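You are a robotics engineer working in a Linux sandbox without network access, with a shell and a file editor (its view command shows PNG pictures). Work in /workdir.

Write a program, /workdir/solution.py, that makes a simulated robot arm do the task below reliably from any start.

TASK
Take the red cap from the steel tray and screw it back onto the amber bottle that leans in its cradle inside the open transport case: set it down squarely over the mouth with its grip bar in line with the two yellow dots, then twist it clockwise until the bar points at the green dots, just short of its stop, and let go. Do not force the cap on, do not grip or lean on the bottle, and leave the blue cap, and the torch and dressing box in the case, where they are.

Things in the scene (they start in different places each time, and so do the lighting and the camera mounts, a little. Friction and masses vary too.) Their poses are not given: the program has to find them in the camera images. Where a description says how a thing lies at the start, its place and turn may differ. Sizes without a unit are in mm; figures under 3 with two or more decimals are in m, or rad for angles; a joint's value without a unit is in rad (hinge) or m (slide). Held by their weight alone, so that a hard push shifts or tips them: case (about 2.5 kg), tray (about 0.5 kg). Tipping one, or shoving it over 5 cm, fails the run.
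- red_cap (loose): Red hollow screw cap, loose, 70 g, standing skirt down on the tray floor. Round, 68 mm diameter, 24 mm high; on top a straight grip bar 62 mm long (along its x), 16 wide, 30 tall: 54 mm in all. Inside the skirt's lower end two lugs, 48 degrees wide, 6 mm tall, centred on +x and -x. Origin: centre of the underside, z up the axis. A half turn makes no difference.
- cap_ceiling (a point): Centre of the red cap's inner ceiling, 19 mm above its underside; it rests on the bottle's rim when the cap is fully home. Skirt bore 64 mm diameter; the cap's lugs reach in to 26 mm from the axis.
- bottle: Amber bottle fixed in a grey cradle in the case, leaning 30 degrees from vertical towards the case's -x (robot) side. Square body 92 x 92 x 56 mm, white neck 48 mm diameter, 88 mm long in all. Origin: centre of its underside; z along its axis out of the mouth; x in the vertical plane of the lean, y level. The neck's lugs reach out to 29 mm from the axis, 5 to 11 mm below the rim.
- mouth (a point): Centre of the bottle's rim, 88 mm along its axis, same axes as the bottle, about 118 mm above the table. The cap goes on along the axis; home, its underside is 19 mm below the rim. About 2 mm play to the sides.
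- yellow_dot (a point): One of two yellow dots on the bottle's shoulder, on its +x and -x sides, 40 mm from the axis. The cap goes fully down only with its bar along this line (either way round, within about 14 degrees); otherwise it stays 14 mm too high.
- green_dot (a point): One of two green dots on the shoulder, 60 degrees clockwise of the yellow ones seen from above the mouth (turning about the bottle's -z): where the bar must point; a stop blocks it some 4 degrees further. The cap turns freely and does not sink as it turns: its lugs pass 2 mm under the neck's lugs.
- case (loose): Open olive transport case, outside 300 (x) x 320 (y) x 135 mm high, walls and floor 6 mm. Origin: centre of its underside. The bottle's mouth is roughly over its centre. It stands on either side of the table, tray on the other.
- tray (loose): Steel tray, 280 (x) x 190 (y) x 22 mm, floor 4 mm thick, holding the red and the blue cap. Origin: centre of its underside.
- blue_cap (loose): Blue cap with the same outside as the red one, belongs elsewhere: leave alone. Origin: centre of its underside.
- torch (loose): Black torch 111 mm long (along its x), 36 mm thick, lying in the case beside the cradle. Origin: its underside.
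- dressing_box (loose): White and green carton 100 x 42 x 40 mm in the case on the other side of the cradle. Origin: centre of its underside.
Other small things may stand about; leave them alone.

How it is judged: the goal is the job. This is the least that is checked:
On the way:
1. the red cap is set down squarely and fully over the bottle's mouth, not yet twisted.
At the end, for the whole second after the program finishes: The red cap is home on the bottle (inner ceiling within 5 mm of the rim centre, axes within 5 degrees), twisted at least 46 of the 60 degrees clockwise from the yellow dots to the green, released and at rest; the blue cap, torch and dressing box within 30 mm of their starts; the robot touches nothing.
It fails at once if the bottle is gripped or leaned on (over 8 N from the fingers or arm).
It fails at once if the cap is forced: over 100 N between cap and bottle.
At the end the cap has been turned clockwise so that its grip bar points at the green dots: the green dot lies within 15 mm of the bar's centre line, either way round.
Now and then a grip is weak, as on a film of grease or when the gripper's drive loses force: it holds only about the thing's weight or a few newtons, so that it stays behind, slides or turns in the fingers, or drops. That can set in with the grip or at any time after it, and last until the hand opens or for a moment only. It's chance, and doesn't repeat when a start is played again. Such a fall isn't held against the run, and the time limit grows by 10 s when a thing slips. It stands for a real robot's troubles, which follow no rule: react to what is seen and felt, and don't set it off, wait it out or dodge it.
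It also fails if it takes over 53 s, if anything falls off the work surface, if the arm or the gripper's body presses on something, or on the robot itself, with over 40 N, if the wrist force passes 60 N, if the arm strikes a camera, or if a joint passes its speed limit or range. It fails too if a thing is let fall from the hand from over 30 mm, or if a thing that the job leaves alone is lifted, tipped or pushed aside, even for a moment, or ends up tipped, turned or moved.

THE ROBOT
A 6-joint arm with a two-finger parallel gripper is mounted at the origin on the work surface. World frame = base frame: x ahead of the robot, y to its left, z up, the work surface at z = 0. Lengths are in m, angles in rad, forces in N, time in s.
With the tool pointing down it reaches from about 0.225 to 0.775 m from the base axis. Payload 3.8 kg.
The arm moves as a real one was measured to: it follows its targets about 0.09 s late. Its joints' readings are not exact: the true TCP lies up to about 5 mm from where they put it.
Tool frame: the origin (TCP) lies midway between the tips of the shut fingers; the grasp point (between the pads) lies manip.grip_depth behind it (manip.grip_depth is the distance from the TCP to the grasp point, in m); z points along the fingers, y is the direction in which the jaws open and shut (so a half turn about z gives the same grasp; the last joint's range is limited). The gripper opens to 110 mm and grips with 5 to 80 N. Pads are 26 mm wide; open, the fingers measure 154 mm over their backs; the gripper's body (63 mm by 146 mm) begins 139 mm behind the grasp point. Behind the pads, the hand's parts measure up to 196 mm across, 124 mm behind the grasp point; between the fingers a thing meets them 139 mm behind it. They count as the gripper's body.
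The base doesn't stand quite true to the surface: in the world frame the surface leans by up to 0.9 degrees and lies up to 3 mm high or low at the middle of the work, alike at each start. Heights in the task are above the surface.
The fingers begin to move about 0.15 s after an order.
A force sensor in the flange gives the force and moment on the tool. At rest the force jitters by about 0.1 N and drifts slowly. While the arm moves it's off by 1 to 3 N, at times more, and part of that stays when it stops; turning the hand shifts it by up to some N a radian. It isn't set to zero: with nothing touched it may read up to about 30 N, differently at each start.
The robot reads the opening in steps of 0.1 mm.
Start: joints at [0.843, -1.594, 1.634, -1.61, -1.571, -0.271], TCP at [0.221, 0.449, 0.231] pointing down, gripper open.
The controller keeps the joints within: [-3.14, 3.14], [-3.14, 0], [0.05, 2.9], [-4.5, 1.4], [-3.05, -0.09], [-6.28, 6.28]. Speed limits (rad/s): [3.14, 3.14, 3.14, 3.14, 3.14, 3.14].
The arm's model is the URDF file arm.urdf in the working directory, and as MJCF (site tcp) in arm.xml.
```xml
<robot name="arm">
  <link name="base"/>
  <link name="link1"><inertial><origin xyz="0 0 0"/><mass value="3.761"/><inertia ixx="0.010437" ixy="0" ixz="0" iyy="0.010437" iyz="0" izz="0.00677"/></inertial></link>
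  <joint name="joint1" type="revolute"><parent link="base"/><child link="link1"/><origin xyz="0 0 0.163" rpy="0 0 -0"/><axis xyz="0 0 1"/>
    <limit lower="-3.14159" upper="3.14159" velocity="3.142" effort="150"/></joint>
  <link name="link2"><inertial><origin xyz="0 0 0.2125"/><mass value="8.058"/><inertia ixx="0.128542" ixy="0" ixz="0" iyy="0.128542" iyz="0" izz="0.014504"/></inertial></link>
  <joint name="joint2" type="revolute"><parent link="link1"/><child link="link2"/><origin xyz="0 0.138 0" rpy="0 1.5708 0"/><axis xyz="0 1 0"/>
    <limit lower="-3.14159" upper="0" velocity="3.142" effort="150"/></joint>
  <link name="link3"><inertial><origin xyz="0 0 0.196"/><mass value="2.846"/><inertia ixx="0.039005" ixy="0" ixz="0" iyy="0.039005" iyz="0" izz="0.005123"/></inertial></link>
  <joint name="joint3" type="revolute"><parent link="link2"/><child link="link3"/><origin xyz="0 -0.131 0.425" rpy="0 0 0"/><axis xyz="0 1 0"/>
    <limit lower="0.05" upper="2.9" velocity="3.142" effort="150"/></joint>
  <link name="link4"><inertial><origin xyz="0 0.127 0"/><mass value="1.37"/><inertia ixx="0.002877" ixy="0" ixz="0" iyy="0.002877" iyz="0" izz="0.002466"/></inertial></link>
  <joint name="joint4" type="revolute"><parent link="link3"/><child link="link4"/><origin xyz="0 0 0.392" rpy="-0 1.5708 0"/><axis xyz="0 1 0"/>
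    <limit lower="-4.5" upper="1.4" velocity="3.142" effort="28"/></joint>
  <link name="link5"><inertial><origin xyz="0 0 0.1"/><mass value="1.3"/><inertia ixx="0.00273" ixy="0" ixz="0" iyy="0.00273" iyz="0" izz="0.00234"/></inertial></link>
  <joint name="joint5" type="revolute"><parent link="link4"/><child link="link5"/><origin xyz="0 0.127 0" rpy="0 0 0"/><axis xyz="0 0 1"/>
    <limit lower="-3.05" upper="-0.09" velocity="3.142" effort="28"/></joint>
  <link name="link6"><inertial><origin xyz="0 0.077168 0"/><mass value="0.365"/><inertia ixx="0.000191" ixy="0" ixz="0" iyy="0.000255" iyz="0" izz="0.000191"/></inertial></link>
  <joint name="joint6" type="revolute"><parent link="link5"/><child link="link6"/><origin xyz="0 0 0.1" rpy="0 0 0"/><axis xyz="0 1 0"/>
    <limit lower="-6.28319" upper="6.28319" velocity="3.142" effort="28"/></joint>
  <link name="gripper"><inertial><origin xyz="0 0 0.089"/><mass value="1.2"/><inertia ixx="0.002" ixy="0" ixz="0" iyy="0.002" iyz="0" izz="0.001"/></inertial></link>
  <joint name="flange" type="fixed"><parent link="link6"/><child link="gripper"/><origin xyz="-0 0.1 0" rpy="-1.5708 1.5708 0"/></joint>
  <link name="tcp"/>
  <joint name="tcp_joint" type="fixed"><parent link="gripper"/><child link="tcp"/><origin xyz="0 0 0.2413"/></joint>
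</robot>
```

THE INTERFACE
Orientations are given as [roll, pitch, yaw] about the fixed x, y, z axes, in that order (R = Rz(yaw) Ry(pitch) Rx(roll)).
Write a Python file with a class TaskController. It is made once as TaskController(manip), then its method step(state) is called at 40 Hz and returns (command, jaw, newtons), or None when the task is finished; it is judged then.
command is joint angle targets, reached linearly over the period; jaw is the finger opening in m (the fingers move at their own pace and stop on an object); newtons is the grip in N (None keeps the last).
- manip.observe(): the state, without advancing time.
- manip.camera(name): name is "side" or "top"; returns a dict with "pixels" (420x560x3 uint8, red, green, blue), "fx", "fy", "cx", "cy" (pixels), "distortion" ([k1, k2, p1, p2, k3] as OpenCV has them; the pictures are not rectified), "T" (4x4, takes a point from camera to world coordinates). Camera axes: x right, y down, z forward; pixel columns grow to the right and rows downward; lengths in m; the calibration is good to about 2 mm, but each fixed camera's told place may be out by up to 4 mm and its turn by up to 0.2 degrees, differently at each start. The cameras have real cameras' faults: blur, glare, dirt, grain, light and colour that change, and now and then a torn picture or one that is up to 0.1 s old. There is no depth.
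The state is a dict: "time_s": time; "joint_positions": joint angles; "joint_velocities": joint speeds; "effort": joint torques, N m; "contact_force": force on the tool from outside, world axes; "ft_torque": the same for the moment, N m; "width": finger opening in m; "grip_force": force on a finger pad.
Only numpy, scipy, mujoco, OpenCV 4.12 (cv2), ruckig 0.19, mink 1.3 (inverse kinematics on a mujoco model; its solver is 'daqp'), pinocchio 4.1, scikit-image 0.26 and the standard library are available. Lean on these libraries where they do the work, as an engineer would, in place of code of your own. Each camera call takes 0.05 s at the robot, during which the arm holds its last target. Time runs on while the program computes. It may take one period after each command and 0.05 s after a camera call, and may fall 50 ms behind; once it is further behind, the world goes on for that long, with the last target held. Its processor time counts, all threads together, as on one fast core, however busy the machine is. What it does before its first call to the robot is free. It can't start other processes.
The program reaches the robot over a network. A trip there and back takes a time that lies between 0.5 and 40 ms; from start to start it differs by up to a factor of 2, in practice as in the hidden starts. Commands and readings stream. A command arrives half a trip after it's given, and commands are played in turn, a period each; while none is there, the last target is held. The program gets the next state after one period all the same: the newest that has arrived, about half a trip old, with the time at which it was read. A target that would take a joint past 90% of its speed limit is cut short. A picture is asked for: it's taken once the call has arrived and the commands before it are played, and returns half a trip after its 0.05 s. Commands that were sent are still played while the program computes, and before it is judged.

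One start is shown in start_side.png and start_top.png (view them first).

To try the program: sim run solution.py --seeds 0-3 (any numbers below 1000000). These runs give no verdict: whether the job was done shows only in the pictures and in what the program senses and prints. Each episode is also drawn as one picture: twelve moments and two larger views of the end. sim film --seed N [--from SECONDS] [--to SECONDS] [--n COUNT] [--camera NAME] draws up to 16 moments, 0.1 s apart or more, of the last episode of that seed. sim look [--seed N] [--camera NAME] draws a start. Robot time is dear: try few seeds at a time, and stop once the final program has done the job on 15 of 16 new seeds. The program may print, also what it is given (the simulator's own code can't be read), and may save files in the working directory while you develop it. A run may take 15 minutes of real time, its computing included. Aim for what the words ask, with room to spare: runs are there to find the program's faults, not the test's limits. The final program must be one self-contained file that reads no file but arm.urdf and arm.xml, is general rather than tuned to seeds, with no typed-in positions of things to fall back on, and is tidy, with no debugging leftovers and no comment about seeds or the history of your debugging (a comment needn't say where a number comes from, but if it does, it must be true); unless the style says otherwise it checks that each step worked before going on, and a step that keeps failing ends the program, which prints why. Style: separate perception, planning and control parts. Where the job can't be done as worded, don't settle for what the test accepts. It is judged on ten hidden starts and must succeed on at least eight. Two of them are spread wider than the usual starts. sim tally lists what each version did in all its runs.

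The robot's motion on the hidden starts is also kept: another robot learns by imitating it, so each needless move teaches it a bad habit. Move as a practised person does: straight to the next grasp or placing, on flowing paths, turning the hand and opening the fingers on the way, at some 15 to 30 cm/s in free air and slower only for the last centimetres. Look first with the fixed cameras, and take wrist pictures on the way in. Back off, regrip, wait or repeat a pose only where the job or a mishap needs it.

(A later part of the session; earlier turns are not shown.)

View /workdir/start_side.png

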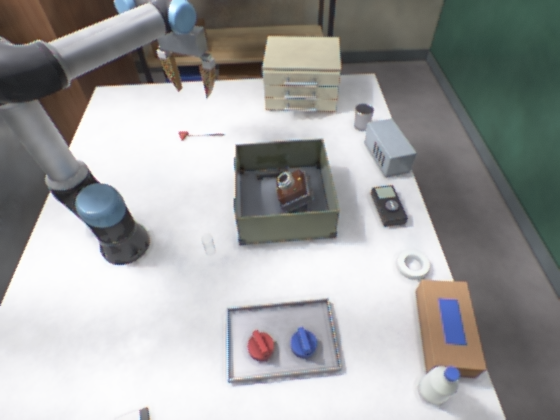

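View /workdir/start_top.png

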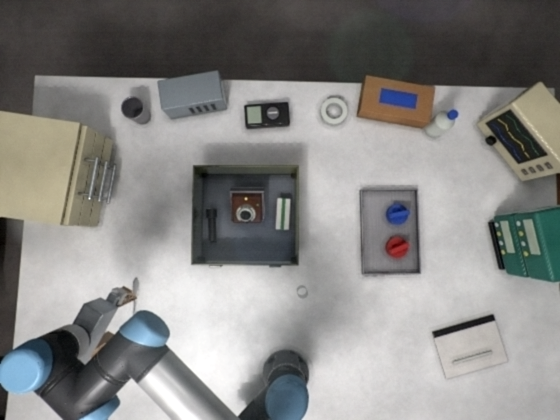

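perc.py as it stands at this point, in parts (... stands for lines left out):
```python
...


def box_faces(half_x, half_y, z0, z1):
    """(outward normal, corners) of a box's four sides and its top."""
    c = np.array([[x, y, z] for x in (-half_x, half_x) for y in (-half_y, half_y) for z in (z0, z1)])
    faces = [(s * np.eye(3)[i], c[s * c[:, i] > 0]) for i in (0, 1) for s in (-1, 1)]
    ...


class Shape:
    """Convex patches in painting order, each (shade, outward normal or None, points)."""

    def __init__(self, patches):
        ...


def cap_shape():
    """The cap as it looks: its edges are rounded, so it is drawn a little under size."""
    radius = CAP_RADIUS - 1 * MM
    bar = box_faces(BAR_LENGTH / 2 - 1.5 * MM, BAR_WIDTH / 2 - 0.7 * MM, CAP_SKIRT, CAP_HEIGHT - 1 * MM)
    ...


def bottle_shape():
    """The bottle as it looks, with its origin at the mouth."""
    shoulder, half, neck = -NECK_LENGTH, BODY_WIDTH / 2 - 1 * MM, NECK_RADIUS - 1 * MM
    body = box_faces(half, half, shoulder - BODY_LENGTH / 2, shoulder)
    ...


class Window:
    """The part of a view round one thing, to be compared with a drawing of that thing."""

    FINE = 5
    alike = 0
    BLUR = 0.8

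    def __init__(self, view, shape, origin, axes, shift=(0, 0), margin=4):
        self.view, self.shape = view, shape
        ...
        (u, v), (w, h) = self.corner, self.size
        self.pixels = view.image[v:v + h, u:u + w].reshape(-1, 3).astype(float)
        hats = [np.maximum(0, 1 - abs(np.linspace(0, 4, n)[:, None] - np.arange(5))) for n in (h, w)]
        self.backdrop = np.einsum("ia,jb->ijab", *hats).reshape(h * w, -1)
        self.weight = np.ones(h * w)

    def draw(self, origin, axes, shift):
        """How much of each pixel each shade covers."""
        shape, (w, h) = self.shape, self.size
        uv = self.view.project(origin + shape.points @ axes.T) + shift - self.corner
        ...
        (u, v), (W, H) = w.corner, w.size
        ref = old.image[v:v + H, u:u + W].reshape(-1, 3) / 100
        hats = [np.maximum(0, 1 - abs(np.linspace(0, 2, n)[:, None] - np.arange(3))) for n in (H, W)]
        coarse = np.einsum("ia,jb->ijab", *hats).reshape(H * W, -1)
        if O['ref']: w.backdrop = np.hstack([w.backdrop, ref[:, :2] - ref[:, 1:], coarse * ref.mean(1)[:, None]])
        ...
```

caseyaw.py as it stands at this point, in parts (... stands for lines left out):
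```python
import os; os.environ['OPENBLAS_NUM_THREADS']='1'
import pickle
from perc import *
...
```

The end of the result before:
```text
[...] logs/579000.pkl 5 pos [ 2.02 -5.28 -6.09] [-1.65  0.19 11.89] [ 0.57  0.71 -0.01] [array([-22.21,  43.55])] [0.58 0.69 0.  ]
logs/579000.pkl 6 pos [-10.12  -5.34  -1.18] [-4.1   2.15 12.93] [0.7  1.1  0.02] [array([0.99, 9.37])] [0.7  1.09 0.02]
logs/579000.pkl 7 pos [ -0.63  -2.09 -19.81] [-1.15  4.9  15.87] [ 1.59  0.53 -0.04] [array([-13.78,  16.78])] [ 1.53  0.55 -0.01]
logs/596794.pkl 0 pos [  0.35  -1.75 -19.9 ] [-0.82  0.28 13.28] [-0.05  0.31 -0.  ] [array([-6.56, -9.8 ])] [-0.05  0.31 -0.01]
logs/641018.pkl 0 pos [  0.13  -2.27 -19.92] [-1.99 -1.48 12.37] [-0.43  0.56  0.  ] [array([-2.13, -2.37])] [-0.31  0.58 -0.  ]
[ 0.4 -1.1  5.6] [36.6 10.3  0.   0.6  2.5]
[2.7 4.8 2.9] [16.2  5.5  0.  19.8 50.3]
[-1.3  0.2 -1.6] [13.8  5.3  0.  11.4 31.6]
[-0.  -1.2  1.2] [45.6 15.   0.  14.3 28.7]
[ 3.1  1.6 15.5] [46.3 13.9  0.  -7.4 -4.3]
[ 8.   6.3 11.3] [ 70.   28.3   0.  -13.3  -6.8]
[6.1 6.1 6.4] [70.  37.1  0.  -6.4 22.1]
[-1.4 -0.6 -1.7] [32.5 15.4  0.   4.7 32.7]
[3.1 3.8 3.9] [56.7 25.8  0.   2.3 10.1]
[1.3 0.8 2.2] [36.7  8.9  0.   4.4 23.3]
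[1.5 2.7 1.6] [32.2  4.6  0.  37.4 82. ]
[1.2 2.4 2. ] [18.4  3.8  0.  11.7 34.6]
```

```bash
cd /workdir; cat > solution.py <<'E'
"""Screw the red cap onto the leaning bottle.

Perception fits drawings of the cap and the bottle to the two fixed cameras' pictures.
Planning turns poses into timed hand paths. Control plays them, feels for contact and
checks each step. The cameras and the arm disagree by more than the cap's play, so the
held cap is measured against the mouth, in the same cameras, just before it goes on.
"""
from collections import deque
from typing import NamedTuple

import cv2
import mink
import mujoco
import numpy as np
import ruckig
from scipy.interpolate import BPoly
from scipy.optimize import least_squares
from scipy.spatial.transform import Rotation

cv2.setNumThreads(1)

MM, DEG = 1e-3, np.pi / 180
PERIOD = 1 / 40
UP = np.array([0.0, 0.0, 1.0])

CAP_RADIUS, CAP_SKIRT, CAP_HEIGHT, CAP_DEPTH = 34 * MM, 24 * MM, 54 * MM, 19 * MM
BAR_LENGTH, BAR_WIDTH = 62 * MM, 16 * MM
TRAY_FLOOR = 4 * MM
MOUTH_HEIGHT, BOTTLE_LEAN, TWIST = 118 * MM, 30 * DEG, 60 * DEG
NECK_RADIUS, NECK_LENGTH, LUG_RADIUS, HOLE_RADIUS = 24 * MM, 32 * MM, 29 * MM, 15.5 * MM
BODY_WIDTH, BODY_LENGTH, DOT_CIRCLE, DOT_RADIUS = 92 * MM, 56 * MM, 40 * MM, 4 * MM
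CASE_HALF_SIZE, CASE_HEIGHT = np.array([150, 160]) * MM, 135 * MM


class Pose(NamedTuple):
    origin: np.ndarray
    axes: np.ndarray

    def place(self, points):
        """From this frame to the world."""
        return self.origin + np.asarray(points) @ self.axes.T

    def local(self, points):
        """From the world to this frame."""
        return (points - self.origin) @ self.axes

    def moved(self, offset):
        return Pose(self.origin + offset, self.axes)

    def turned(self, rotation, about=(0, 0, 0)):
        """Turned by a rotation given in this frame, about a point of this frame."""
        axes = self.axes @ rotation
        return Pose(self.place(about) - axes @ about, axes)


class Failure(Exception):
    """The job cannot go on."""


class Mishap(Exception):
    """A step went wrong; the job goes on from whatever the cameras then show."""


def rot(axis, angle):
    return Rotation.from_euler(axis, angle).as_matrix()


def angle_between(a, b):
    return np.arccos(np.clip(a @ b, -1, 1))


def twist_of(cap, bottle):
    """How far the bar is turned clockwise from the yellow dots, from -60 to 120 degrees."""
    x, y, _ = cap.axes[:, 0] @ bottle.axes
    return (TWIST - np.arctan2(y, x)) % np.pi - TWIST


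# ======================================================================== perception

SEARCH_AREA = (0.15, 0.9, -0.6, 0.6)
CAP_MIDDLE = np.array([0, 0, 22 * MM])


def arc(radius, z, start=0.0, stop=2 * np.pi, n=25):
    a = np.linspace(start, stop, n)
    return np.stack([radius * np.cos(a), radius * np.sin(a), np.full(n, z)], 1)


def rectangle(half_x, half_y, z):
    return np.array([[x, y, z] for x in (-half_x, half_x) for y in (-half_y, half_y)])


def box_faces(half_x, half_y, z0, z1):
    """(outward normal, corners) of a box's four sides and its top."""
    top = rectangle(half_x, half_y, z1)
    corners = np.vstack([rectangle(half_x, half_y, z0), top])
    return [(s * np.eye(3)[i], corners[s * corners[:, i] > 0]) for i in (0, 1) for s in (-1, 1)] + [(UP, top)]


class Shape:
    """Convex patches in painting order, each (shade, outward normal or None, points)."""

    def __init__(self, patches):
        self.shades, normals, points = zip(*patches)
        self.normals = np.array([np.zeros(3) if n is None else n for n in normals])
        self.offsets = np.array([n @ p[0] for n, p in zip(self.normals, points)])
        self.points = np.vstack(points)
        self.ends = np.cumsum([0] + [len(p) for p in points])


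def cap_shape():
    """The cap as it looks: its edges are rounded, so it is drawn a little under size."""
    radius = CAP_RADIUS - 0.5 * MM
    skirt = np.vstack([arc(radius, CAP_SKIRT), arc(radius, 0)])
    bar = box_faces(BAR_LENGTH / 2 - 1 * MM, BAR_WIDTH / 2 - 0.5 * MM, CAP_SKIRT, CAP_HEIGHT - 1 * MM)
    return Shape([(1, UP, skirt),
                  (2, UP, arc(radius, CAP_SKIRT, 0, np.pi, 13)),
                  (3, UP, arc(radius, CAP_SKIRT, np.pi, 2 * np.pi, 13)),
                  *[(shade, *face) for shade, face in zip((4, 4, 5, 5, 6), bar)],
                  (1, -UP, skirt),
                  (2, -UP, arc(radius, 0))])


def bottle_shape():
    """The bottle as it looks, with its origin at the mouth."""
    shoulder, half, neck = -NECK_LENGTH, BODY_WIDTH / 2 - 1 * MM, NECK_RADIUS - 1 * MM
    body = box_faces(half, half, shoulder - BODY_LENGTH / 2, shoulder)
    patches = [(shade, *face) for shade, face in zip((1, 1, 2, 2, 3), body)]
    for shade, angle in ((4, 0), (4, np.pi), (5, -TWIST), (5, np.pi - TWIST)):
        centre = rot("z", angle) @ [DOT_CIRCLE, 0, 0]
        patches.append((shade, None, centre + arc(DOT_RADIUS, shoulder + 1.5 * MM, n=9)))
    patches.append((6, None, np.vstack([arc(neck, shoulder + 3 * MM), arc(neck, 0)])))
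    for middle in (90 * DEG, -90 * DEG):
        span = (middle - 55 * DEG, middle + 55 * DEG, 9)
        patches.append((7, None, np.vstack([arc(LUG_RADIUS, z * MM, *span) for z in (-11, -5)])))
    return Shape(patches + [(8, None, arc(neck, 0)), (9, None, arc(HOLE_RADIUS, 1.5 * MM))])


CAP, BOTTLE = cap_shape(), bottle_shape()


def hand_outline(width):
    """Convex pieces, in the tool frame, that hide whatever is behind the fingers and their base."""
    finger = np.vstack([rectangle(7 * MM, 3.5 * MM, 1 * MM) + [0, 1.5 * MM, 0],
                        rectangle(17 * MM, 23 * MM, -100 * MM) + [0, 20 * MM, 0]]) + [0, width / 2, 0]
    base = np.vstack([rectangle(35 * MM, 80 * MM, z * MM) for z in (-140, -240)])
    return [finger, finger * [1, -1, 1], base]


class View:
    """One camera's picture, the median of three frames, with its calibration."""

    def __init__(self, frames):
        a, b, c = (frame["pixels"] for frame in frames)
        self.image = np.maximum(np.minimum(a, b), np.minimum(np.maximum(a, b), c)).astype(np.float32)
        frame = frames[0]
        self.focal = np.array([frame["fx"], frame["fy"]])
        self.centre = np.array([frame["cx"], frame["cy"]])
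        self.distortion = frame["distortion"]
        self.pose = Pose(frame["T"][:3, 3], frame["T"][:3, :3])

    def project(self, points):
        c = self.pose.local(points)
        x, y = c[..., 0] / c[..., 2], c[..., 1] / c[..., 2]
        k1, k2, p1, p2, k3 = self.distortion
        r2 = x * x + y * y
        radial = 1 + r2 * (k1 + r2 * (k2 + r2 * k3))
        u = x * radial + 2 * p1 * x * y + p2 * (r2 + 2 * x * x)
        v = y * radial + 2 * p2 * x * y + p1 * (r2 + 2 * y * y)
        return np.stack([u, v], -1) * self.focal + self.centre


class Plane:
    """A level grid over the table, onto which pictures are resampled to search them."""

    def __init__(self, height, cell):
        x0, x1, y0, y1 = SEARCH_AREA
        x, y = np.meshgrid(np.arange(x0, x1, cell), np.arange(y0, y1, cell), indexing="ij")
        self.points, self.cell = np.stack([x, y, np.full_like(x, height)], -1), cell

    def log_colours(self, view):
        uv = view.project(self.points).astype(np.float32)
        plan = cv2.remap(view.image, uv, None, cv2.INTER_LINEAR, borderMode=cv2.BORDER_REPLICATE)
        return cv2.split(np.log(plan + 20))

    def ring_mean(self, image, inner_mm, outer_mm):
        n = int(outer_mm * MM / self.cell)
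        r = np.hypot(*np.mgrid[-n:n + 1, -n:n + 1]) * self.cell / MM
        kernel = ((r >= inner_mm) & (r <= outer_mm)).astype(np.float32)
        return cv2.filter2D(image, -1, kernel / kernel.sum())

    def mouth_score(self, view):
        """High at a white ring with a dark middle on an amber ground."""
        r, g, _ = self.log_colours(view)
        rim = self.ring_mean(g, 18, 25)
        ring = np.minimum(rim - self.ring_mean(g, 0, 12) + 0.2, rim - self.ring_mean(g, 36, 46))
        amber = self.ring_mean(r - g, 33, 50) - self.ring_mean(r - g, 75, 100)
        return cv2.dilate(np.clip(ring, 0, 0.6) + 2 * np.clip(amber, -0.1, 0.1), np.ones((3, 3)))

    def cap_score(self, view):
        """High at a cap-sized spot that is redder, but no yellower, than its surroundings."""
        r, g, b = self.log_colours(view)
        red, yellow = (self.ring_mean(c, 0, 30) - self.ring_mean(c, 45, 60) for c in (r - g, g - b))
        return np.sqrt(np.maximum(red - 1.5 * abs(yellow), 0))

    def raised(self, score, view, rise):
        """A view's score for things that stand `rise` above this plane."""
        eye = view.pose.origin - self.points[0, 0]
        scale = eye[2] / (eye[2] - rise)
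        row, column = (1 - scale) * eye[:2] / self.cell
        warp = np.array([[scale, 0, column], [0, scale, row]])
        return cv2.warpAffine(score, warp, score.shape[::-1], flags=cv2.INTER_LINEAR | cv2.WARP_INVERSE_MAP)


def tents(width, height, n):
    """Basis images that span all bilinear blends of an n by n grid of values."""
    rows, columns = (np.maximum(0, 1 - abs(np.linspace(0, n - 1, size)[:, None] - np.arange(n)))
                     for size in (height, width))
    return np.einsum("ia,jb->ijab", rows, columns).reshape(height * width, -1)


class Window:
    """The part of a view round one thing, to be compared with a drawing of that thing.

    The drawing's colours and its backdrop are solved for in every comparison, so the
    lighting does not matter. `shift` is how far the drawing is slid, in pixels.
    `alike` pulls the shades' colours together; `brightness` weighs grey against colour.
    """

    FINE, BLUR = 5, 0.8

    def __init__(self, view, shape, pose, margin, shift=(0, 0), alike=0.0, brightness=1.5):
        self.view, self.shape, self.shift, self.alike = view, shape, np.array(shift, float), alike
        uv = view.project(pose.place(shape.points)) + shift
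        limit = np.array(view.image.shape[1::-1])
        self.corner = np.clip(np.floor(uv.min(0)).astype(int) - margin, 0, limit - 8)
        self.size = np.clip(np.ceil(uv.max(0)).astype(int) + margin + 1, self.corner + 8, limit) - self.corner
        self.pixels = self.crop(view) @ np.array([[brightness / 3] * 3, [1, -1, 0], [0, 0.5, -0.5]]).T
        self.backdrop = tents(*self.size, 5)
        self.visible = np.ones(len(self.pixels), bool)

    def crop(self, view):
        (u, v), (w, h) = self.corner, self.size
        return view.image[v:v + h, u:u + w].reshape(-1, 3).astype(float)

    def use_backdrop(self, earlier):
        """Let an earlier picture without the thing, relit, explain what lies round it."""
        old = self.crop(earlier) / 100
        relit = tents(*self.size, 3) * old.mean(1, keepdims=True)
        self.backdrop = np.hstack([self.backdrop, np.diff(old, axis=1), relit])

    def hide(self, points):
        """Leave out the pixels behind a convex body."""
        uv = self.view.project(points) + self.shift - self.corner
        mask = np.zeros(self.size[::-1], np.uint8)
        cv2.fillConvexPoly(mask, cv2.convexHull(np.round(uv * 16).astype(np.int32)), 1, shift=4)
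        self.visible &= mask.ravel() == 0

    def draw(self, pose):
        """How much of each pixel each shade covers."""
        shape, (w, h) = self.shape, self.size
        uv = self.view.project(pose.place(shape.points)) + self.shift - self.corner
        fine = np.round(((uv + 0.5) * self.FINE - 0.5) * 16).astype(np.int32)
        canvas = np.zeros((h * self.FINE, w * self.FINE), np.uint8)
        for i in np.flatnonzero(shape.normals @ pose.local(self.view.pose.origin) >= shape.offsets):
            hull = cv2.convexHull(fine[shape.ends[i]:shape.ends[i + 1]])
            cv2.fillConvexPoly(canvas, hull, shape.shades[i], shift=4)
        layers = [cv2.resize(cv2.compare(canvas, s + 1, cv2.CMP_EQ), (w, h), interpolation=cv2.INTER_AREA)
                  for s in range(max(shape.shades))]
        return cv2.GaussianBlur(np.dstack(layers).astype(np.float32) / 255, (5, 5), self.BLUR)

    def paint(self, cover):
        """The basis images of a drawing, and the matrix that solves for their colours."""
        n = cover.shape[2]
        cover = cover.reshape(-1, n)[self.visible]
        basis = np.hstack([cover, (1 - cover.sum(1, keepdims=True)) * self.backdrop[self.visible]])
        normal = basis.T @ basis + 1e-3 * np.eye(basis.shape[1])
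        normal[:n, :n] += self.alike * (np.eye(n) - 1 / n)
        return basis, np.linalg.inv(normal) @ basis.T

    def misfit(self, pose):
        basis, solver = self.paint(self.draw(pose))
        pixels = self.pixels[self.visible]
        return np.log(np.mean((basis @ (solver @ pixels) - pixels) ** 2) + 1e-6)

    def redness(self, pose):
        """How much redder the picture is inside the drawing than outside, in grey levels."""
        cover, red = self.draw(pose).sum(2).ravel()[self.visible], self.pixels[self.visible, 1]
        inside, outside = red[cover > 0.9], red[cover < 0.1]
        return np.median(inside) - np.median(outside) if min(len(inside), len(outside)) > 30 else 0.0

    def linearise(self, pose_at, angles):
        """Robustly weighted residual, and its slopes for each angle and for the shift."""
        cover = self.draw(pose_at(angles))
        basis, solver = self.paint(cover)
        pixels, n = self.pixels[self.visible], cover.shape[2]
        colours = solver @ pixels
        behind = self.backdrop[self.visible] @ colours[n:]
        changes = [(self.draw(pose_at(angles + step)) - self.draw(pose_at(angles - step))) / 0.06
                   for step in 0.03 * np.eye(len(angles))]
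        changes = [c.reshape(-1, n)[self.visible] for c in (*changes, *np.gradient(-cover, axis=(1, 0)))]
        slopes = np.stack([c @ colours[:n] - c.sum(1, keepdims=True) * behind for c in changes], -1)
        slopes = slopes.reshape(len(pixels), -1)
        slopes -= basis @ (solver @ slopes)
        error = pixels - basis @ colours
        squared = (error ** 2).sum(1, keepdims=True)
        trust = (squared.mean() + 0.3 * squared + 1e-6) ** -0.5
        return (error * trust).ravel(), (slopes * trust).reshape(error.size, -1)


def misfit(windows, pose):
    return sum(window.misfit(pose) for window in windows)


def refine(windows, pose, free_axes="", about=(0, 0, 0), rounds=8):
    """Gauss-Newton fit of each window's shift, and of turns about the pose's `free_axes`."""
    basis = np.eye(3)[["xyz".index(axis) for axis in free_axes]]
    angles, k = np.zeros(len(basis)), len(basis)

    def pose_at(a):
        return pose.turned(Rotation.from_rotvec(a @ basis).as_matrix(), about)

    for _ in range(rounds):
        normal, gradient = np.eye(k + 2 * len(windows)), np.zeros(k + 2 * len(windows))
        for i, window in enumerate(windows):
            error, slopes = window.linearise(pose_at, angles)
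            index = [*range(k), k + 2 * i, k + 2 * i + 1]
            normal[np.ix_(index, index)] += slopes.T @ slopes
            gradient[index] += slopes.T @ error
        step = np.linalg.solve(normal, gradient)
        angles += np.clip(step[:k], -0.15, 0.15)
        for window, slide in zip(windows, step[k:].reshape(-1, 2)):
            window.shift += np.clip(slide, -1.5, 1.5)
        if np.all(abs(step[:k]) < 0.004) and np.all(abs(step[k:]) < 0.04):
            break
    return pose_at(angles)


def best_of(windows, poses, free_axes="", about=(0, 0, 0)):
    """Refine several starting poses; keep the best, with its shifts, and return it with its misfit."""
    start, results = [w.shift.copy() for w in windows], []
    for pose in poses:
        for window, shift in zip(windows, start):
            window.shift = shift.copy()
        pose = refine(windows, pose, free_axes, about)
        results.append((misfit(windows, pose), pose, [w.shift for w in windows]))
    cost, pose, shifts = min(results, key=lambda result: result[0])
    for window, shift in zip(windows, shifts):
        window.shift = shift
    return pose, cost


def triangulate(windows, pose, doubt, pixel_doubt, camera_errors=None):
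    """Move a fitted pose to where the windows' shifts put it; also gives what is left, in pixels."""
    seen = np.array([w.view.project(pose.origin) + w.shift for w in windows])
    if camera_errors is not None:
        seen -= camera_errors

    def left(offset):
        return seen - [w.view.project(pose.origin + offset) for w in windows]

    fit = least_squares(lambda offset: np.r_[left(offset).ravel() / pixel_doubt, offset / doubt], np.zeros(3))
    return pose.moved(fit.x), left(fit.x)


class Perception:
    """Finds the bottle and the red cap. A bottle pose has its origin at the mouth."""

    CAMERAS = ("top", "side")
    MIN_REDNESS = 8
    # Mean error of the held cap's fit in the bottle's frame, measured by feeling the play of seated caps.
    HELD_CAP_BIAS = np.array([0.9, 0.6, 0.6]) * MM

    def __init__(self, manip):
        self.manip = manip
        self.mouth_plane = Plane(MOUTH_HEIGHT, 3 * MM)
        self.cap_plane = Plane(TRAY_FLOOR + CAP_MIDDLE[2], 4 * MM)
        self.views = self.first_views = self.bottle = self.camera_errors = self.red_clutter = None

    def look(self):
        frames = [[self.manip.camera(name) for name in self.CAMERAS] for _ in range(3)]
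        self.views = [View(series) for series in zip(*frames)]

    def find_bottle(self):
        score = cv2.GaussianBlur(sum(self.mouth_plane.mouth_score(v) for v in self.views), (0, 0), 1)
        if score.max() < 0.6:
            raise Mishap("the bottle is not to be seen")
        origin = self.mouth_plane.points[np.unravel_index(score.argmax(), score.shape)]
        lean, level = rot("y", -BOTTLE_LEAN), Pose(origin, np.eye(3))
        leaning = Shape([(s, lean @ n, BOTTLE.points[i:j] @ lean.T)
                         for s, n, i, j in zip(BOTTLE.shades, BOTTLE.normals, BOTTLE.ends, BOTTLE.ends[1:])])
        windows = [Window(view, leaning, level, margin=2) for view in self.views]
        pose = min((level.turned(rot("z", yaw * DEG)) for yaw in range(-50, 51, 10)), key=lambda p: misfit(windows, p))
        pose, left = triangulate(windows, refine(windows, pose, "z", rounds=10), [1, 1, 4 * MM], 1.2)
        if abs(left).max() > 4:
            raise Mishap("the cameras disagree about the bottle")
        self.bottle, self.camera_errors, self.first_views = pose.turned(lean), left, self.views
        return self.bottle

    def spot_cap(self, rises):
        """Roughly where the cap's middle is, and the views that show it."""
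        plane = self.cap_plane
        scores = [plane.cap_score(view) for view in self.views]
        fresh = scores if self.red_clutter is None else [s - c for s, c in zip(scores, self.red_clutter)]
        stack = np.array([[plane.raised(np.maximum(s, 0), v, rise) for s, v in zip(fresh, self.views)] for rise in rises])
        total = stack.sum(1) - np.reshape(rises, (-1, 1, 1))
        level, row, column = np.unravel_index(total.argmax(), total.shape)
        strengths = stack[level, :, row, column]
        if strengths.max() < 0.35:
            raise Mishap("the red cap is not to be seen")
        if self.red_clutter is None:
            self.red_clutter = [cv2.circle(s, (int(column), int(row)), 18, 0, -1) for s in scores]
        views = [view for view, s in zip(self.views, strengths) if s > 0.4 * strengths.max()]
        return plane.points[row, column] + rises[level] * UP, views

    @staticmethod
    def fit_spin(windows, pose):
        """Fit the shifts and the bar's direction, for a cap whose axis is known."""
        for rounds in (3, 6):
            spins = (pose.turned(rot("z", a * DEG)) for a in range(0, 180, 12))
            pose = refine(windows, min(spins, key=lambda p: misfit(windows, p)), "z", rounds=rounds)
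        return pose

    def find_standing_cap(self):
        middle, views = self.spot_cap([0.0])
        pose = Pose(middle - CAP_MIDDLE, np.eye(3))
        windows = [Window(view, CAP, pose, margin=7) for view in views]
        pose = self.fit_spin(windows, pose)
        cap, left = triangulate(windows, pose, [1, 1, 4 * MM], 1.2)
        if abs(left).max() > 2.5:
            cap, _ = triangulate(windows[:1], pose, [1, 1, 1 * MM], 1.2)
        return cap

    def find_fallen_cap(self):
        """The cap anywhere, lying any way."""
        middle, views = self.spot_cap(np.arange(0, 0.14, 0.01))
        upright = Pose(middle - CAP_MIDDLE, np.eye(3))
        windows = [Window(view, CAP, upright, margin=9, alike=2, brightness=1) for view in views]
        if np.linalg.norm(middle - self.bottle.origin) < 0.12:
            for window in windows:
                window.use_backdrop(self.first_views[self.views.index(window.view)])
        upright = self.fit_spin(windows, upright)
        upright_cost, upright_shifts = misfit(windows, upright), [w.shift.copy() for w in windows]
        tilts = [upright.turned(rot("z", a * DEG) @ rot("x", tilt * DEG) @ rot("z", spin * DEG), CAP_MIDDLE)
                 for tilt in (25, 55, 90, 131, 170) for a in range(0, 360, 30) for spin in (0, 60, 120)]
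        tilts.sort(key=lambda p: misfit(windows, p))
        pose, cost = best_of(windows, [upright, *tilts[:4]], "xyz", CAP_MIDDLE)
        if upright_cost < cost + 0.15 * len(windows) or angle_between(pose.axes[:, 2], UP) < 8 * DEG:
            pose = upright
            for window, shift in zip(windows, upright_shifts):
                window.shift = shift
        return triangulate(windows, pose, [1, 1, 12 * MM], 1.2)[0]

    def windows_near_bottle(self, expected, hand, width, alike, brightness):
        windows = []
        for view, earlier, error in zip(self.views, self.first_views, self.camera_errors):
            window = Window(view, CAP, expected, 10, error, alike, brightness)
            window.use_backdrop(earlier)
            for piece in hand_outline(width):
                window.hide(hand.place(piece))
            windows.append(window)
        return windows

    def locate_near_bottle(self, windows, pose):
        """The fitted cap as measured against the mouth, or None if it does not show."""
        shown = [i for i, w in enumerate(windows) if w.redness(pose) > self.MIN_REDNESS]
        if not shown:
            return None
        return triangulate([windows[i] for i in shown], pose, 8 * MM, 0.3, self.camera_errors[shown])[0]

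    def measure_held_cap(self, expected, hand, width):
        """The cap in the fingers over the mouth; it may have slid, or swung about the jaws' axis."""
        windows = self.windows_near_bottle(expected, hand, width, alike=20, brightness=0.5)
        pose, cost = best_of(windows, [expected])
        shifts = [w.shift.copy() for w in windows]
        swung = min((pose.turned(rot("y", a * DEG), CAP_MIDDLE) for a in (-30, -15, 15, 30)),
                    key=lambda p: misfit(windows, p))
        if misfit(windows, swung) < cost:
            swung, swung_cost = best_of(windows, [swung], "y", CAP_MIDDLE)
            if swung_cost < cost - 0.25 and angle_between(swung.axes[:, 2], pose.axes[:, 2]) > 10 * DEG:
                pose = swung
            else:
                for window, shift in zip(windows, shifts):
                    window.shift = shift
        cap = self.locate_near_bottle(windows, pose)
        return cap and cap.moved(-self.bottle.axes @ self.HELD_CAP_BIAS)

    def find_cap_on_bottle(self, hand, width):
        """The cap sitting square on the neck, at whatever depth and twist, or None."""
        home = self.bottle.moved(-CAP_DEPTH * self.bottle.axes[:, 2])
        windows = self.windows_near_bottle(home, hand, width, alike=5, brightness=1)
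        cap = self.locate_near_bottle(windows, self.fit_spin(windows, home.turned(rot("z", -TWIST))))
        if cap is None or np.hypot(*self.bottle.local(cap.origin)[:2]) > 8 * MM:
            return None
        return cap if max(w.redness(home) for w in windows) > 2 * self.MIN_REDNESS else None

    def cap_still_at(self, cap, hand, width):
        """Whether the side camera, looking under the hand, shows the cap standing where it stood."""
        window = Window(self.views[1], CAP, cap, margin=8)
        for piece in hand_outline(width):
            window.hide(hand.place(piece))
        pose = self.fit_spin([window], cap)
        same_way = abs(pose.axes[:, 0] @ cap.axes[:, 0]) > np.cos(20 * DEG)
        return same_way and np.linalg.norm(window.shift) < 4 and window.redness(pose) > self.MIN_REDNESS


# ======================================================================== planning

TRAVEL_SPEED, TRAVEL_ACCELERATION, TRAVEL_JERK, TURN_SPEED = 0.28, 0.6, 3.0, 1.4
TWIST_SPEED, TOUCH_SPEED = 45 * DEG, 18 * MM
TIP_HEIGHT = CAP_SKIRT + 4 * MM
HOVER_HEIGHT, SLOW_HEIGHT = 65 * MM, 5 * MM
HALF_TURN = np.diag([-1.0, -1.0, 1.0])
HAND_ON_CAP = np.diag([1.0, -1.0, -1.0])


def timing(distance, speed, acceleration, jerk):
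    """Progress from 0 to 1 at each control period of a jerk-limited move."""
    request, trajectory = ruckig.InputParameter(1), ruckig.Trajectory(1)
    request.current_position, request.target_position = [0.0], [distance]
    request.max_velocity, request.max_acceleration, request.max_jerk = [speed], [acceleration], [jerk]
    ruckig.Ruckig(1).calculate(request, trajectory)
    times = np.linspace(0, trajectory.duration, int(np.ceil(trajectory.duration / PERIOD)) + 1)[1:]
    return np.array([trajectory.at_time(t)[0][0] for t in times]) / distance


def ease(x):
    x = np.clip(x, 0, 1)
    return x * x * (3 - 2 * x)


def bezier(controls):
    return BPoly(np.array(controls)[:, None], [0, 1])(np.linspace(0, 1, 300))


def hand_path(points, start_axes, goal_axes, steady=(0.0, 0.0), speed=TRAVEL_SPEED):
    """Hand poses along a curve; the hand turns on the way, except over the `steady` first and last lengths."""
    along = np.r_[0, np.cumsum(np.linalg.norm(np.diff(points, axis=0), axis=1))]
    length = max(along[-1], 0.1 * MM)
    first, last = np.minimum(steady, 0.3 * length)
    turn = Rotation.from_matrix(start_axes.T @ goal_axes).as_rotvec()
    pace = min(1.0, TURN_SPEED * (length - first - last) / (1.5 * np.linalg.norm(turn) * speed + 1e-9))
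    s = length * timing(length, speed * pace, TRAVEL_ACCELERATION * pace, TRAVEL_JERK * pace)
    origins = np.stack([np.interp(s, along, coordinate) for coordinate in points.T], 1)
    turns = Rotation.from_rotvec(ease((s - first) / (length - first - last))[:, None] * turn).as_matrix()
    return [Pose(origin, start_axes @ t) for origin, t in zip(origins, turns)]


def straight(start, goal, speed=TRAVEL_SPEED):
    return hand_path(np.array([start.origin, goal.origin]), start.axes, goal.axes, speed=speed)


class Planner:
    """Hand poses and paths for one placing of the bottle."""

    def __init__(self, bottle):
        self.bottle = bottle
        self.case = bottle.turned(rot("y", BOTTLE_LEAN))
        self.axis = bottle.axes[:, 2]

    def on_axis(self, height):
        """The cap, in line with the yellow dots, with its underside this far above the rim."""
        return self.bottle.moved(height * self.axis)

    @staticmethod
    def hand_on(cap, near):
        """The hand astride the cap's bar, whichever way round is nearer to the hand pose `near`."""
        options = (cap.axes @ HAND_ON_CAP, cap.axes @ HAND_ON_CAP @ HALF_TURN)
        return Pose(cap.place(TIP_HEIGHT * UP), max(options, key=lambda axes: np.trace(axes.T @ near.axes)))

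    @staticmethod
    def cap_in(hand):
        """Where a cap gripped as planned sits."""
        return Pose(hand.place(TIP_HEIGHT * UP), hand.axes @ HAND_ON_CAP)

    def swoop(self, low, high, high_lead, radius, hang):
        """A curve that leaves `low` along the hand's axis and gets to `high` clear of the case.

        `radius` and `hang` are how far the hand or its load reaches beside and below the tips.
        """
        back = -low.axes[:, 2]
        for rise in np.arange(0.17, 0.42, 0.02) - min(max(low.origin[2] - 0.04, 0), 0.1):
            points = bezier([low.origin, low.origin + rise / 2 * back, low.origin + rise * back,
                             high.origin + high_lead, high.origin])
            over_case = np.all(abs(self.case.local(points)[:, :2]) < CASE_HALF_SIZE + radius + 20 * MM, axis=1)
            off_axis = np.linalg.norm(low.local(points)[:, :2], axis=1) > 8 * MM
            if not np.any(over_case & off_axis & (points[:, 2] < CASE_HEIGHT + hang + 15 * MM)):
                break
        return points

    def reach(self, hand, goal, loaded=False):
        """Down onto a cap, or down with one."""
        clearance = (CAP_RADIUS, 45 * MM) if loaded else (60 * MM, 10 * MM)
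        points = self.swoop(goal, hand, -0.08 * loaded * hand.axes[:, 2], *clearance)
        return hand_path(points[::-1], hand.axes, goal.axes, steady=(0, 0.06))

    def carry(self, hand):
        """Up with the cap, over the case's wall and down to where it is lined up with the mouth."""
        goal = self.hand_on(self.on_axis(HOVER_HEIGHT), hand)
        points = self.swoop(hand, goal, 0.08 * self.axis, CAP_RADIUS, 45 * MM)
        return hand_path(points, hand.axes, goal.axes, steady=(0.05, 0.01))

    def stand_aside(self, hand):
        """Up and back towards the base, out of both cameras' way."""
        bearing = np.arctan2(hand.origin[1], hand.origin[0])
        heading = np.arctan2(hand.axes[1, 0], hand.axes[0, 0])
        goal = Pose(rot("z", bearing) @ [0.28, 0, 0.23], rot("z", heading) @ HAND_ON_CAP)
        points = self.swoop(hand, goal, np.zeros(3), 60 * MM, 10 * MM)
        return hand_path(points, hand.axes, goal.axes, steady=(0.04, 0))

    def line_up(self, hand, cap):
        """The hand pose that holds the cap, seen at `cap`, square on the rim of the mouth."""
        square, _ = Rotation.align_vectors([self.axis], [cap.axes[:, 2]])
        return Pose(self.bottle.origin + square.apply(hand.origin - cap.origin), square.as_matrix() @ hand.axes)

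    def descent(self, hand, on_rim):
        """Down the axis, lining up on the way, and on at touching speed to a little past home."""
        start = height = (hand.origin - on_rim.origin) @ self.axis
        aside = hand.origin - on_rim.origin - start * self.axis
        turn = Rotation.from_matrix(on_rim.axes.T @ hand.axes).as_rotvec()
        top_speed = 0.12 / (1 + 8 * np.linalg.norm(turn))
        speed, path = 0.0, []
        while height > -CAP_DEPTH - 15 * MM:
            braking = np.sqrt(TOUCH_SPEED ** 2 + 0.4 * max(height - SLOW_HEIGHT - 2 * MM, 0))
            speed = min(speed + 0.4 * PERIOD, braking, top_speed)
            height -= speed * PERIOD
            left = 1 - ease((start - height) / max(start - 3 * SLOW_HEIGHT, 2 * MM))
            path.append(Pose(on_rim.origin + height * self.axis + left * aside,
                             on_rim.axes @ Rotation.from_rotvec(left * turn).as_matrix()))
        return path

    def next_offset(self, tried, push):
        """The next sideways offset to try after blocked ones, favouring the way the neck pushed."""
        options = np.vstack([arc(r * MM, 0, n=n)[1:] for r, n in ((3, 9), (5.5, 13))]) @ self.bottle.axes.T
        options = [o for o in options if min(np.linalg.norm(o - t) for t in tried) > 2.5 * MM]
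        hint = tried[-1] + 2 * MM * push / max(np.linalg.norm(push), 1)
        return min(options, key=lambda o: np.linalg.norm(o) + np.linalg.norm(o - hint))

    def twist(self, hand, angle):
        """Clockwise about the hand's own axis, which is the bottle's."""
        return [hand.turned(rot("z", angle * x)) for x in timing(abs(angle), TWIST_SPEED, 2.5, 20.0)]


# ======================================================================== control

class Arm:
    """Kinematics of the arm, and the hand pose it was last sent to."""

    def __init__(self):
        self.configuration = mink.Configuration(mujoco.MjModel.from_xml_path("arm.xml"))
        self.task = mink.FrameTask("tcp", "site", position_cost=1.0, orientation_cost=0.3)
        self.joints = self.target = None

    def start_at(self, joints):
        self.joints, self.target = np.array(joints), self.pose_at(joints)

    def pose_at(self, joints):
        self.configuration.update(joints)
        tcp = self.configuration.get_transform_frame_to_world("tcp", "site")
        return Pose(tcp.translation().copy(), tcp.rotation().as_matrix())

    def command(self):
        self.configuration.update(self.joints)
        self.task.set_target(mink.SE3.from_rotation_and_translation(
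            mink.SO3.from_matrix(self.target.axes), self.target.origin))
        for _ in range(3):
            self.configuration.integrate_inplace(mink.solve_ik(self.configuration, [self.task], 1.0, "daqp", 1e-8), 1.0)
        change = self.configuration.q - self.joints
        self.joints = self.joints + change / max(1.0, abs(change).max() / (2.5 * PERIOD))
        return self.joints


class Touch:
    """Loads on the hand since the last tare."""

    LEVER = 0.26

    def __init__(self):
        self.recent, self.zero = deque(maxlen=4), np.zeros(6)

    def update(self, state):
        self.recent.append(np.r_[state["contact_force"], state["ft_torque"]])

    def tare(self):
        self.zero = np.mean(self.recent, axis=0)

    @property
    def force(self):
        return (self.recent[-1] - self.zero)[:3]

    @property
    def moment(self):
        return (self.recent[-1] - self.zero)[3:]

    def side_force(self, axis):
        """Force on the cap across the upward tool axis, from the moment, which is the steadier reading."""
        return np.cross(axis, self.moment) / self.LEVER


class TaskController:
    OPEN, GRIP = 44 * MM, 40.0
    TOUCH_FORCE, BUMP_FORCE, STOP_MOMENT = 5.0, 12.0, 0.5
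    ROUNDS = 5

    def __init__(self, manip):
        self.arm, self.touch, self.eyes = Arm(), Touch(), Perception(manip)
        self.planner = None
        self.state = manip.observe()
        self.arm.start_at(self.state["joint_positions"])
        self.jaw = self.OPEN
        self.script = self.job()

    def step(self, state):
        self.state = state
        self.touch.update(state)
        try:
            next(self.script)
        except StopIteration:
            return None
        except Failure as reason:
            print(f"Stopped: {reason}.")
            return None
        return self.arm.command(), self.jaw, self.GRIP

    # ---- the job; each generator yields once per control period

    def job(self):
        cap = self.survey()
        yield
        for _ in range(self.ROUNDS):
            stood = cap
            try:
                yield from self.screw_on(cap)
            except Mishap as reason:
                print(f"Recovering: {reason}.")
            cap = yield from self.let_go_and_look(stood)
            if self.is_home(cap) and twist_of(cap, self.planner.bottle) > TWIST - 12 * DEG:
                print(f"Done: the cap is home and seen twisted {twist_of(cap, self.planner.bottle) / DEG:.0f} degrees.")
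                return
        raise Failure(f"the cap is still not screwed on after {self.ROUNDS} goes")

    def survey(self):
        for _ in range(3):
            self.eyes.look()
            try:
                self.planner = Planner(self.eyes.find_bottle())
                return self.eyes.find_standing_cap()
            except Mishap as reason:
                trouble = reason
        raise Failure(trouble)

    def is_home(self, cap):
        x, y, z = self.planner.bottle.local(cap.origin)
        return np.hypot(x, y) < 8 * MM and abs(z + CAP_DEPTH) < 7 * MM

    def screw_on(self, cap):
        yield from self.pick(cap)
        if self.is_home(cap):
            yield from self.press_home()
            yield from self.twist(TWIST - twist_of(cap, self.planner.bottle))
        else:
            yield from self.carry()
            yield from self.seat(cap)
            yield from self.twist(TWIST)

    def pick(self, cap):
        goal = self.planner.hand_on(cap, self.arm.target)
        near = np.linalg.norm(goal.local(self.arm.target.origin)[:2]) < 20 * MM
        path = straight(self.arm.target, goal, 0.12) if near else self.planner.reach(self.arm.target, goal)
        if not (yield from self.follow(path, feel_last=40 * MM)):
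            short = np.linalg.norm(self.hand.origin - goal.origin)
            yield from self.back_off(3 * MM)
            if short > 12 * MM:
                raise Mishap("the fingers met something on the way to the cap")
        for _ in range(3):
            yield from self.close(give=self.is_home(cap))
            if not BAR_WIDTH - 6 * MM < self.state["width"] < BAR_WIDTH + 4 * MM:
                raise Mishap("the fingers did not shut on the bar")
            if self.state["grip_force"] > self.GRIP / 2:
                return
            yield from self.open()
        raise Failure("the gripper does not grip")

    def carry(self):
        if not (yield from self.follow(self.planner.carry(self.arm.target), holding=True)):
            yield from self.back_off(5 * MM)
            raise Failure("the hand met something while carrying the cap")

    def seat(self, stood):
        """Set the cap fully down over the mouth; if it will not go, put it back for a fresh grip."""
        planner, axis = self.planner, self.planner.axis
        for _ in range(2):
            cap = yield from self.look_at_held_cap(planner.cap_in)
            if cap is None:
                break
            swing = angle_between(cap.axes[:, 2], -self.hand.axes[:, 2])
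            if swing > 35 * DEG:
                break
            on_rim = planner.line_up(self.hand, cap)
            tried = [np.zeros(3)]
            self.touch.tare()
            while True:
                push = yield from self.lower(planner.descent(self.arm.target, on_rim.moved(tried[-1])))
                if (yield from self.went_home(on_rim, cap)):
                    if swing > 5 * DEG:
                        raise Mishap("the cap has swung in the fingers and needs a square grip to be twisted")
                    return
                if len(tried) == 4:
                    break
                tried.append(planner.next_offset(tried, push))
                yield from self.follow(straight(self.arm.target, on_rim.moved(tried[-1] + SLOW_HEIGHT * axis), 0.05),
                                       holding=True, tare=False)
            clear = self.arm.target.moved(HOVER_HEIGHT * axis)
            yield from self.follow(straight(self.arm.target, clear), holding=True)
        yield from self.put_back(stood)
        raise Mishap("the cap would not go on as it was held")

    def went_home(self, on_rim, cap):
        """Judge by the depth reached; where a slide in the fingers could fake it, look."""
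        depth = (on_rim.origin - self.hand.origin) @ self.planner.axis
        if depth < CAP_DEPTH / 2 or abs(depth - CAP_DEPTH) < 4 * MM:
            return depth > CAP_DEPTH / 2
        seen = yield from self.look_at_held_cap(lambda _: self.planner.on_axis(-CAP_DEPTH + 5 * MM))
        return seen is not None and self.is_home(seen)

    def press_home(self):
        self.touch.tare()
        start = self.arm.target
        yield from self.lower(straight(start, start.moved(-12 * MM * self.planner.axis), TOUCH_SPEED))

    def twist(self, angle):
        """Turn clockwise, giving way to the neck, since the cap is not quite on the hand's axis."""
        axis, start = self.planner.axis, self.arm.target
        for pose in self.planner.twist(start, angle):
            overload = max(self.touch.force @ axis - 1.5 * self.TOUCH_FORCE, 0)
            origin = self.arm.target.origin + self.give(axis) + 0.4 * MM * overload * PERIOD * axis
            self.arm.target = Pose(origin, pose.axes)
            yield
            self.check_held()
            if self.touch.moment @ axis > self.STOP_MOMENT:
                self.arm.target = Pose(origin, self.hand.axes @ rot("z", -2 * DEG))
                yield from self.wait(0.15)
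                return

    def put_back(self, stood):
        goal = self.planner.hand_on(stood, self.arm.target)
        above = goal.moved(30 * MM * UP)
        if self.planner.bottle.local(stood.origin)[2] > -2 * CAP_DEPTH and stood.origin[2] > MOUTH_HEIGHT / 2:
            raise Failure("the cap does not go onto the bottle")
        if (yield from self.follow(self.planner.reach(self.arm.target, above, loaded=True), holding=True)):
            yield from self.follow(straight(above, goal.moved(-8 * MM * UP), 1.5 * TOUCH_SPEED), True, feel_last=1.0)

    def let_go_and_look(self, stood):
        """Open the hand, draw it back no further than it takes to see the cap, and find the cap."""
        planner, start = self.planner, self.arm.target
        yield from self.open()
        at_bottle = np.linalg.norm(start.origin - planner.bottle.origin) < HOVER_HEIGHT + 2 * TIP_HEIGHT
        at_pick = np.linalg.norm(start.origin - planner.hand_on(stood, start).origin) < 80 * MM
        if at_bottle or at_pick:
            back, base = -start.axes[:, 2], planner.on_axis(-CAP_DEPTH) if at_bottle else stood
            short = TIP_HEIGHT + 75 * MM - (start.origin - base.origin) @ back
            if short > 10 * MM:
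                yield from self.follow(straight(start, start.moved(short * back)))
            yield from self.look()
            if at_bottle:
                cap = self.eyes.find_cap_on_bottle(self.hand, self.state["width"])
                if cap is not None:
                    return cap
            elif self.eyes.cap_still_at(stood, self.hand, self.state["width"]):
                return stood
        yield from self.follow(planner.stand_aside(self.arm.target))
        return (yield from self.find_fallen_cap())

    def find_fallen_cap(self):
        """Look until two sightings agree, which shows that the cap has come to rest."""
        last, trouble = None, "the fallen cap does not come to rest"
        for _ in range(6):
            yield from self.look()
            try:
                middle, _ = self.eyes.spot_fallen_cap()
            except Mishap as reason:
                trouble = reason
                continue
            if last is not None and np.linalg.norm((middle - last)[:2]) < 7 * MM:
                cap = self.eyes.find_fallen_cap()
                if angle_between(cap.axes[:, 2], UP) > 45 * DEG:
                    raise Failure("the cap has fallen over and its bar cannot be gripped")
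                return cap
            last = middle
        raise Failure(trouble)

    # ---- moves

    @property
    def hand(self):
        return self.arm.pose_at(self.state["joint_positions"])

    def wait(self, seconds):
        for _ in range(round(seconds / PERIOD)):
            yield

    def look(self):
        yield from self.wait(0.125)
        self.eyes.look()
        yield

    def look_at_held_cap(self, expected_from):
        yield from self.look()
        self.check_held()
        hand = self.hand
        return self.eyes.measure_held_cap(expected_from(hand), hand, self.state["width"])

    def holds_cap(self):
        return self.state["width"] > BAR_WIDTH / 2

    def check_held(self):
        if not self.holds_cap():
            raise Mishap("the cap slipped out of the fingers")

    def follow(self, path, holding=False, feel_last=0.0, tare=True):
        """Play a path; False if it was cut short by a bump, or by a touch within `feel_last` of its end."""
        if tare:
            self.touch.tare()
        feeling = False
        for pose in path:
            stride, self.arm.target = pose.origin - self.arm.target.origin, pose
            yield
            if holding and not self.holds_cap():
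                yield from self.brake(stride)
                self.check_held()
            if not feeling and np.linalg.norm(pose.origin - path[-1].origin) < feel_last:
                feeling = True
                self.touch.tare()
            if np.linalg.norm(self.touch.force) > (self.TOUCH_FORCE + 1 if feeling else self.BUMP_FORCE):
                self.arm.target = self.hand
                return False
        return True

    def brake(self, stride):
        for share in np.linspace(1, 0, 8)[1:]:
            self.arm.target = self.arm.target.moved(share * stride)
            yield

    def back_off(self, distance):
        start = self.arm.target
        for pose in straight(start, start.moved(-distance * start.axes[:, 2])):
            self.arm.target = pose
            yield

    def give(self, axis):
        """This period's sideways step away from a side load."""
        force = self.touch.side_force(axis)
        size = np.linalg.norm(force)
        return force / max(size, 1e-6) * np.clip(size - 0.8, 0, 8) * 1.4 * MM * PERIOD

    def lower(self, path):
        """Play a path down the bottle's axis until the cap rests on something; returns the side load then."""
        axis, aside = self.planner.axis, np.zeros(3)
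        for pose in path:
            aside += self.give(axis)
            self.arm.target = pose.moved(aside)
            yield
            self.check_held()
            if self.touch.force @ axis > self.TOUCH_FORCE:
                lead = (self.hand.origin - self.arm.target.origin) @ axis
                self.arm.target = self.arm.target.moved((lead - 0.2 * MM) * axis)
                break
        yield from self.wait(0.1)
        return self.touch.side_force(axis)

    def close(self, give):
        self.jaw = 0.0
        for tick in range(round(0.8 / PERIOD)):
            if give:
                self.arm.target = self.arm.target.moved(self.give(self.planner.axis))
            yield
            if not give and tick > 6 and self.state["grip_force"] > 0.8 * self.GRIP:
                break

    def open(self):
        self.jaw = self.OPEN
        for _ in range(round(1.0 / PERIOD)):
            yield
            if self.state["width"] > BAR_WIDTH + 10 * MM:
                return
        raise Failure("the gripper does not open")
E
python - <<'E'
s=open('/workdir/solution.py').read()
s=s.replace('''    def find_fallen_cap(self):
        """The cap anywhere, lying any way."""
        middle, views = self.spot_cap(np.arange(0, 0.14, 0.01))
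''','''    def spot_fallen_cap(self):
        return self.spot_cap(np.arange(0, CASE_HEIGHT, 10 * MM))

    def find_fallen_cap(self):
        """The cap anywhere, lying any way."""
        middle, views = self.spot_fallen_cap()
''')
open('/workdir/solution.py','w').write(s)
E
cat > off.py <<'E'
import os; os.environ['OPENBLAS_NUM_THREADS']='1'
import pickle,glob,time
from solution import *
np.set_printoptions(precision=1,suppress=True,linewidth=200)
E=[]
for f in sorted(glob.glob('logs/*')):
    log,pics=pickle.load(open(f,'rb')); vs=lambda n:[View(pics[n][0][c]) for c in('top','side')]
    P=Perception(None); P.views=vs('start'); t=time.time(); b=P.find_bottle(); t1=time.time(); c=P.find_standing_cap(); t2=time.time()
    e=pics['est']; dy=(np.arctan2(c.axes[1,0],c.axes[0,0])-e[3]+np.pi/2)%np.pi-np.pi/2
    o=f'{(b.origin-e[0])*1e3} {(c.origin-e[2])*1e3} {dy/DEG:.1f} t {t1-t:.2f} {t2-t1:.2f}'
    for n in ('h75','h50'):
        P.views=vs(n); h=Pose(*pics[n][1]); x=Planner.cap_in(h); t=time.time(); m=P.measure_held_cap(x,h,.0139)
        er=(m.origin-x.origin)@b.axes*1e3-pics['truth']+(e[0]-b.origin)@b.axes*1e3; E.append(er)
        o+=f' | {er} {angle_between(m.axes[:,2],x.axes[:,2])/DEG:.0f} {time.time()-t:.2f}'
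    P.views=vs('end'); t=time.time(); m=P.find_cap_on_bottle(Pose(*pics['end'][1]),.04)
    print(o,'| end',m and (b.local(m.origin)*1e3,round(twist_of(m,b)/DEG)),'%.2f'%(time.time()-t))
print(np.mean(E,0),np.std(E,0))
E
python off.py
```

```text
[ 0. -0.  0.] [-0.1  0.2 -0.2] 0.5 t 0.67 0.53 | [-0.3  0.2 -0.8] 0 0.16 | [-0.2  0.5 -0.8] 0 0.16 | end (array([ -0.5,   0. , -20.9]), 57) 0.74
[-0.1 -0.  -0. ] [ 0.1 -0.1 -0. ] 0.1 t 0.54 0.59 | [-0.4  1.4 -2.1] 0 0.24 | [-1.7  1.6 -1.9] 0 0.28 | end (array([ -1.9,  -0.6, -19.9]), 57) 1.11
[-0.1 -0.1  0. ] [-0.2 -0.4  0.1] 0.2 t 0.67 0.53 | [ 1.  -0.3  2. ] 0 0.25 | [1.2 0.1 4. ] 0 0.24 | end (array([ -2.1,  -1.4, -19. ]), 55) 0.80
[-0.  0. -0.] [-0.   0.3 -0.3] 0.3 t 0.49 0.57 | [-1.2  0.5 -0.2] 0 0.22 | [-0.1  0.6  1. ] 0 0.20 | end (array([  2.7,  -3.7, -19.2]), 55) 0.92
[0. 0. 0.] [ 0.3 -0.4  0.1] 0.0 t 0.64 0.69 | [ 0.6 -0.1  0.5] 0 0.24 | [ 0.1 -0.3  0.3] 0 0.20 | end (array([ -3. ,   0.3, -23.2]), 55) 0.74
[ 0. -0.  0.] [ 0.4 -0.  -0.3] -0.1 t 0.66 0.58 | [0.8 0.2 1.2] 0 0.26 | [0.8 0.  1.4] 0 0.24 | end (array([ -2.3,   1. , -20.9]), 55) 0.64
[-0. -0. -0.] [0.1 0.  0. ] 0.2 t 0.57 0.55 | [ 0.6  0.4 -0. ] 0 0.19 | [-0.  -0.4 -0.5] 0 0.21 | end (array([ -3. ,   0. , -21.5]), 56) 0.65
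[0. 0. 0.] [0.2 0.2 0.2] 0.2 t 0.61 0.58 | [ 1.3 -0.8  1.1] 0 0.25 | [ 1.3 -1.1  2.3] 0 0.28 | end (array([ -1.6,  -1.5, -17.1]), 54) 0.96
[-0. -0. -0.] [-0.   0.1  0. ] -0.0 t 0.70 0.65 | [-1.1  0.3 -0.6] 0 0.18 | [ 0.1 -0.4  0.4] 0 0.19 | end (array([ -2.5,  -0. , -19. ]), 55) 0.55
[-0. -0. -0.] [ 0.  -0.   0.3] -0.0 t 0.54 0.50 | [ 0.3  0.1 -0.5] 0 0.19 | [ 0.  -0.   1.7] 0 0.20 | end (array([ -2.2,  -0.3, -20.6]), 57) 0.64
[ 0.  0. -0.] [ 0.1  0.2 -0.1] 0.5 t 0.54 0.57 | [-0.9 -0.5 -1.2] 0 0.19 | [ 0.5 -0.7 -1.2] 0 0.21 | end (array([ -0.2,  -0.5, -22. ]), 56) 0.57
[ 0. -0. -0.] [-0.2 -0.   0.1] 0.2 t 0.56 0.56 | [-0.7  0.3  0.2] 0 0.19 | [-0.1  1.7 -1.5] 0 0.21 | end (array([ -0. ,  -0.1, -20.9]), 56) 0.70
[0.1 0.1 0.2] [0.8 0.7 1.4]
```

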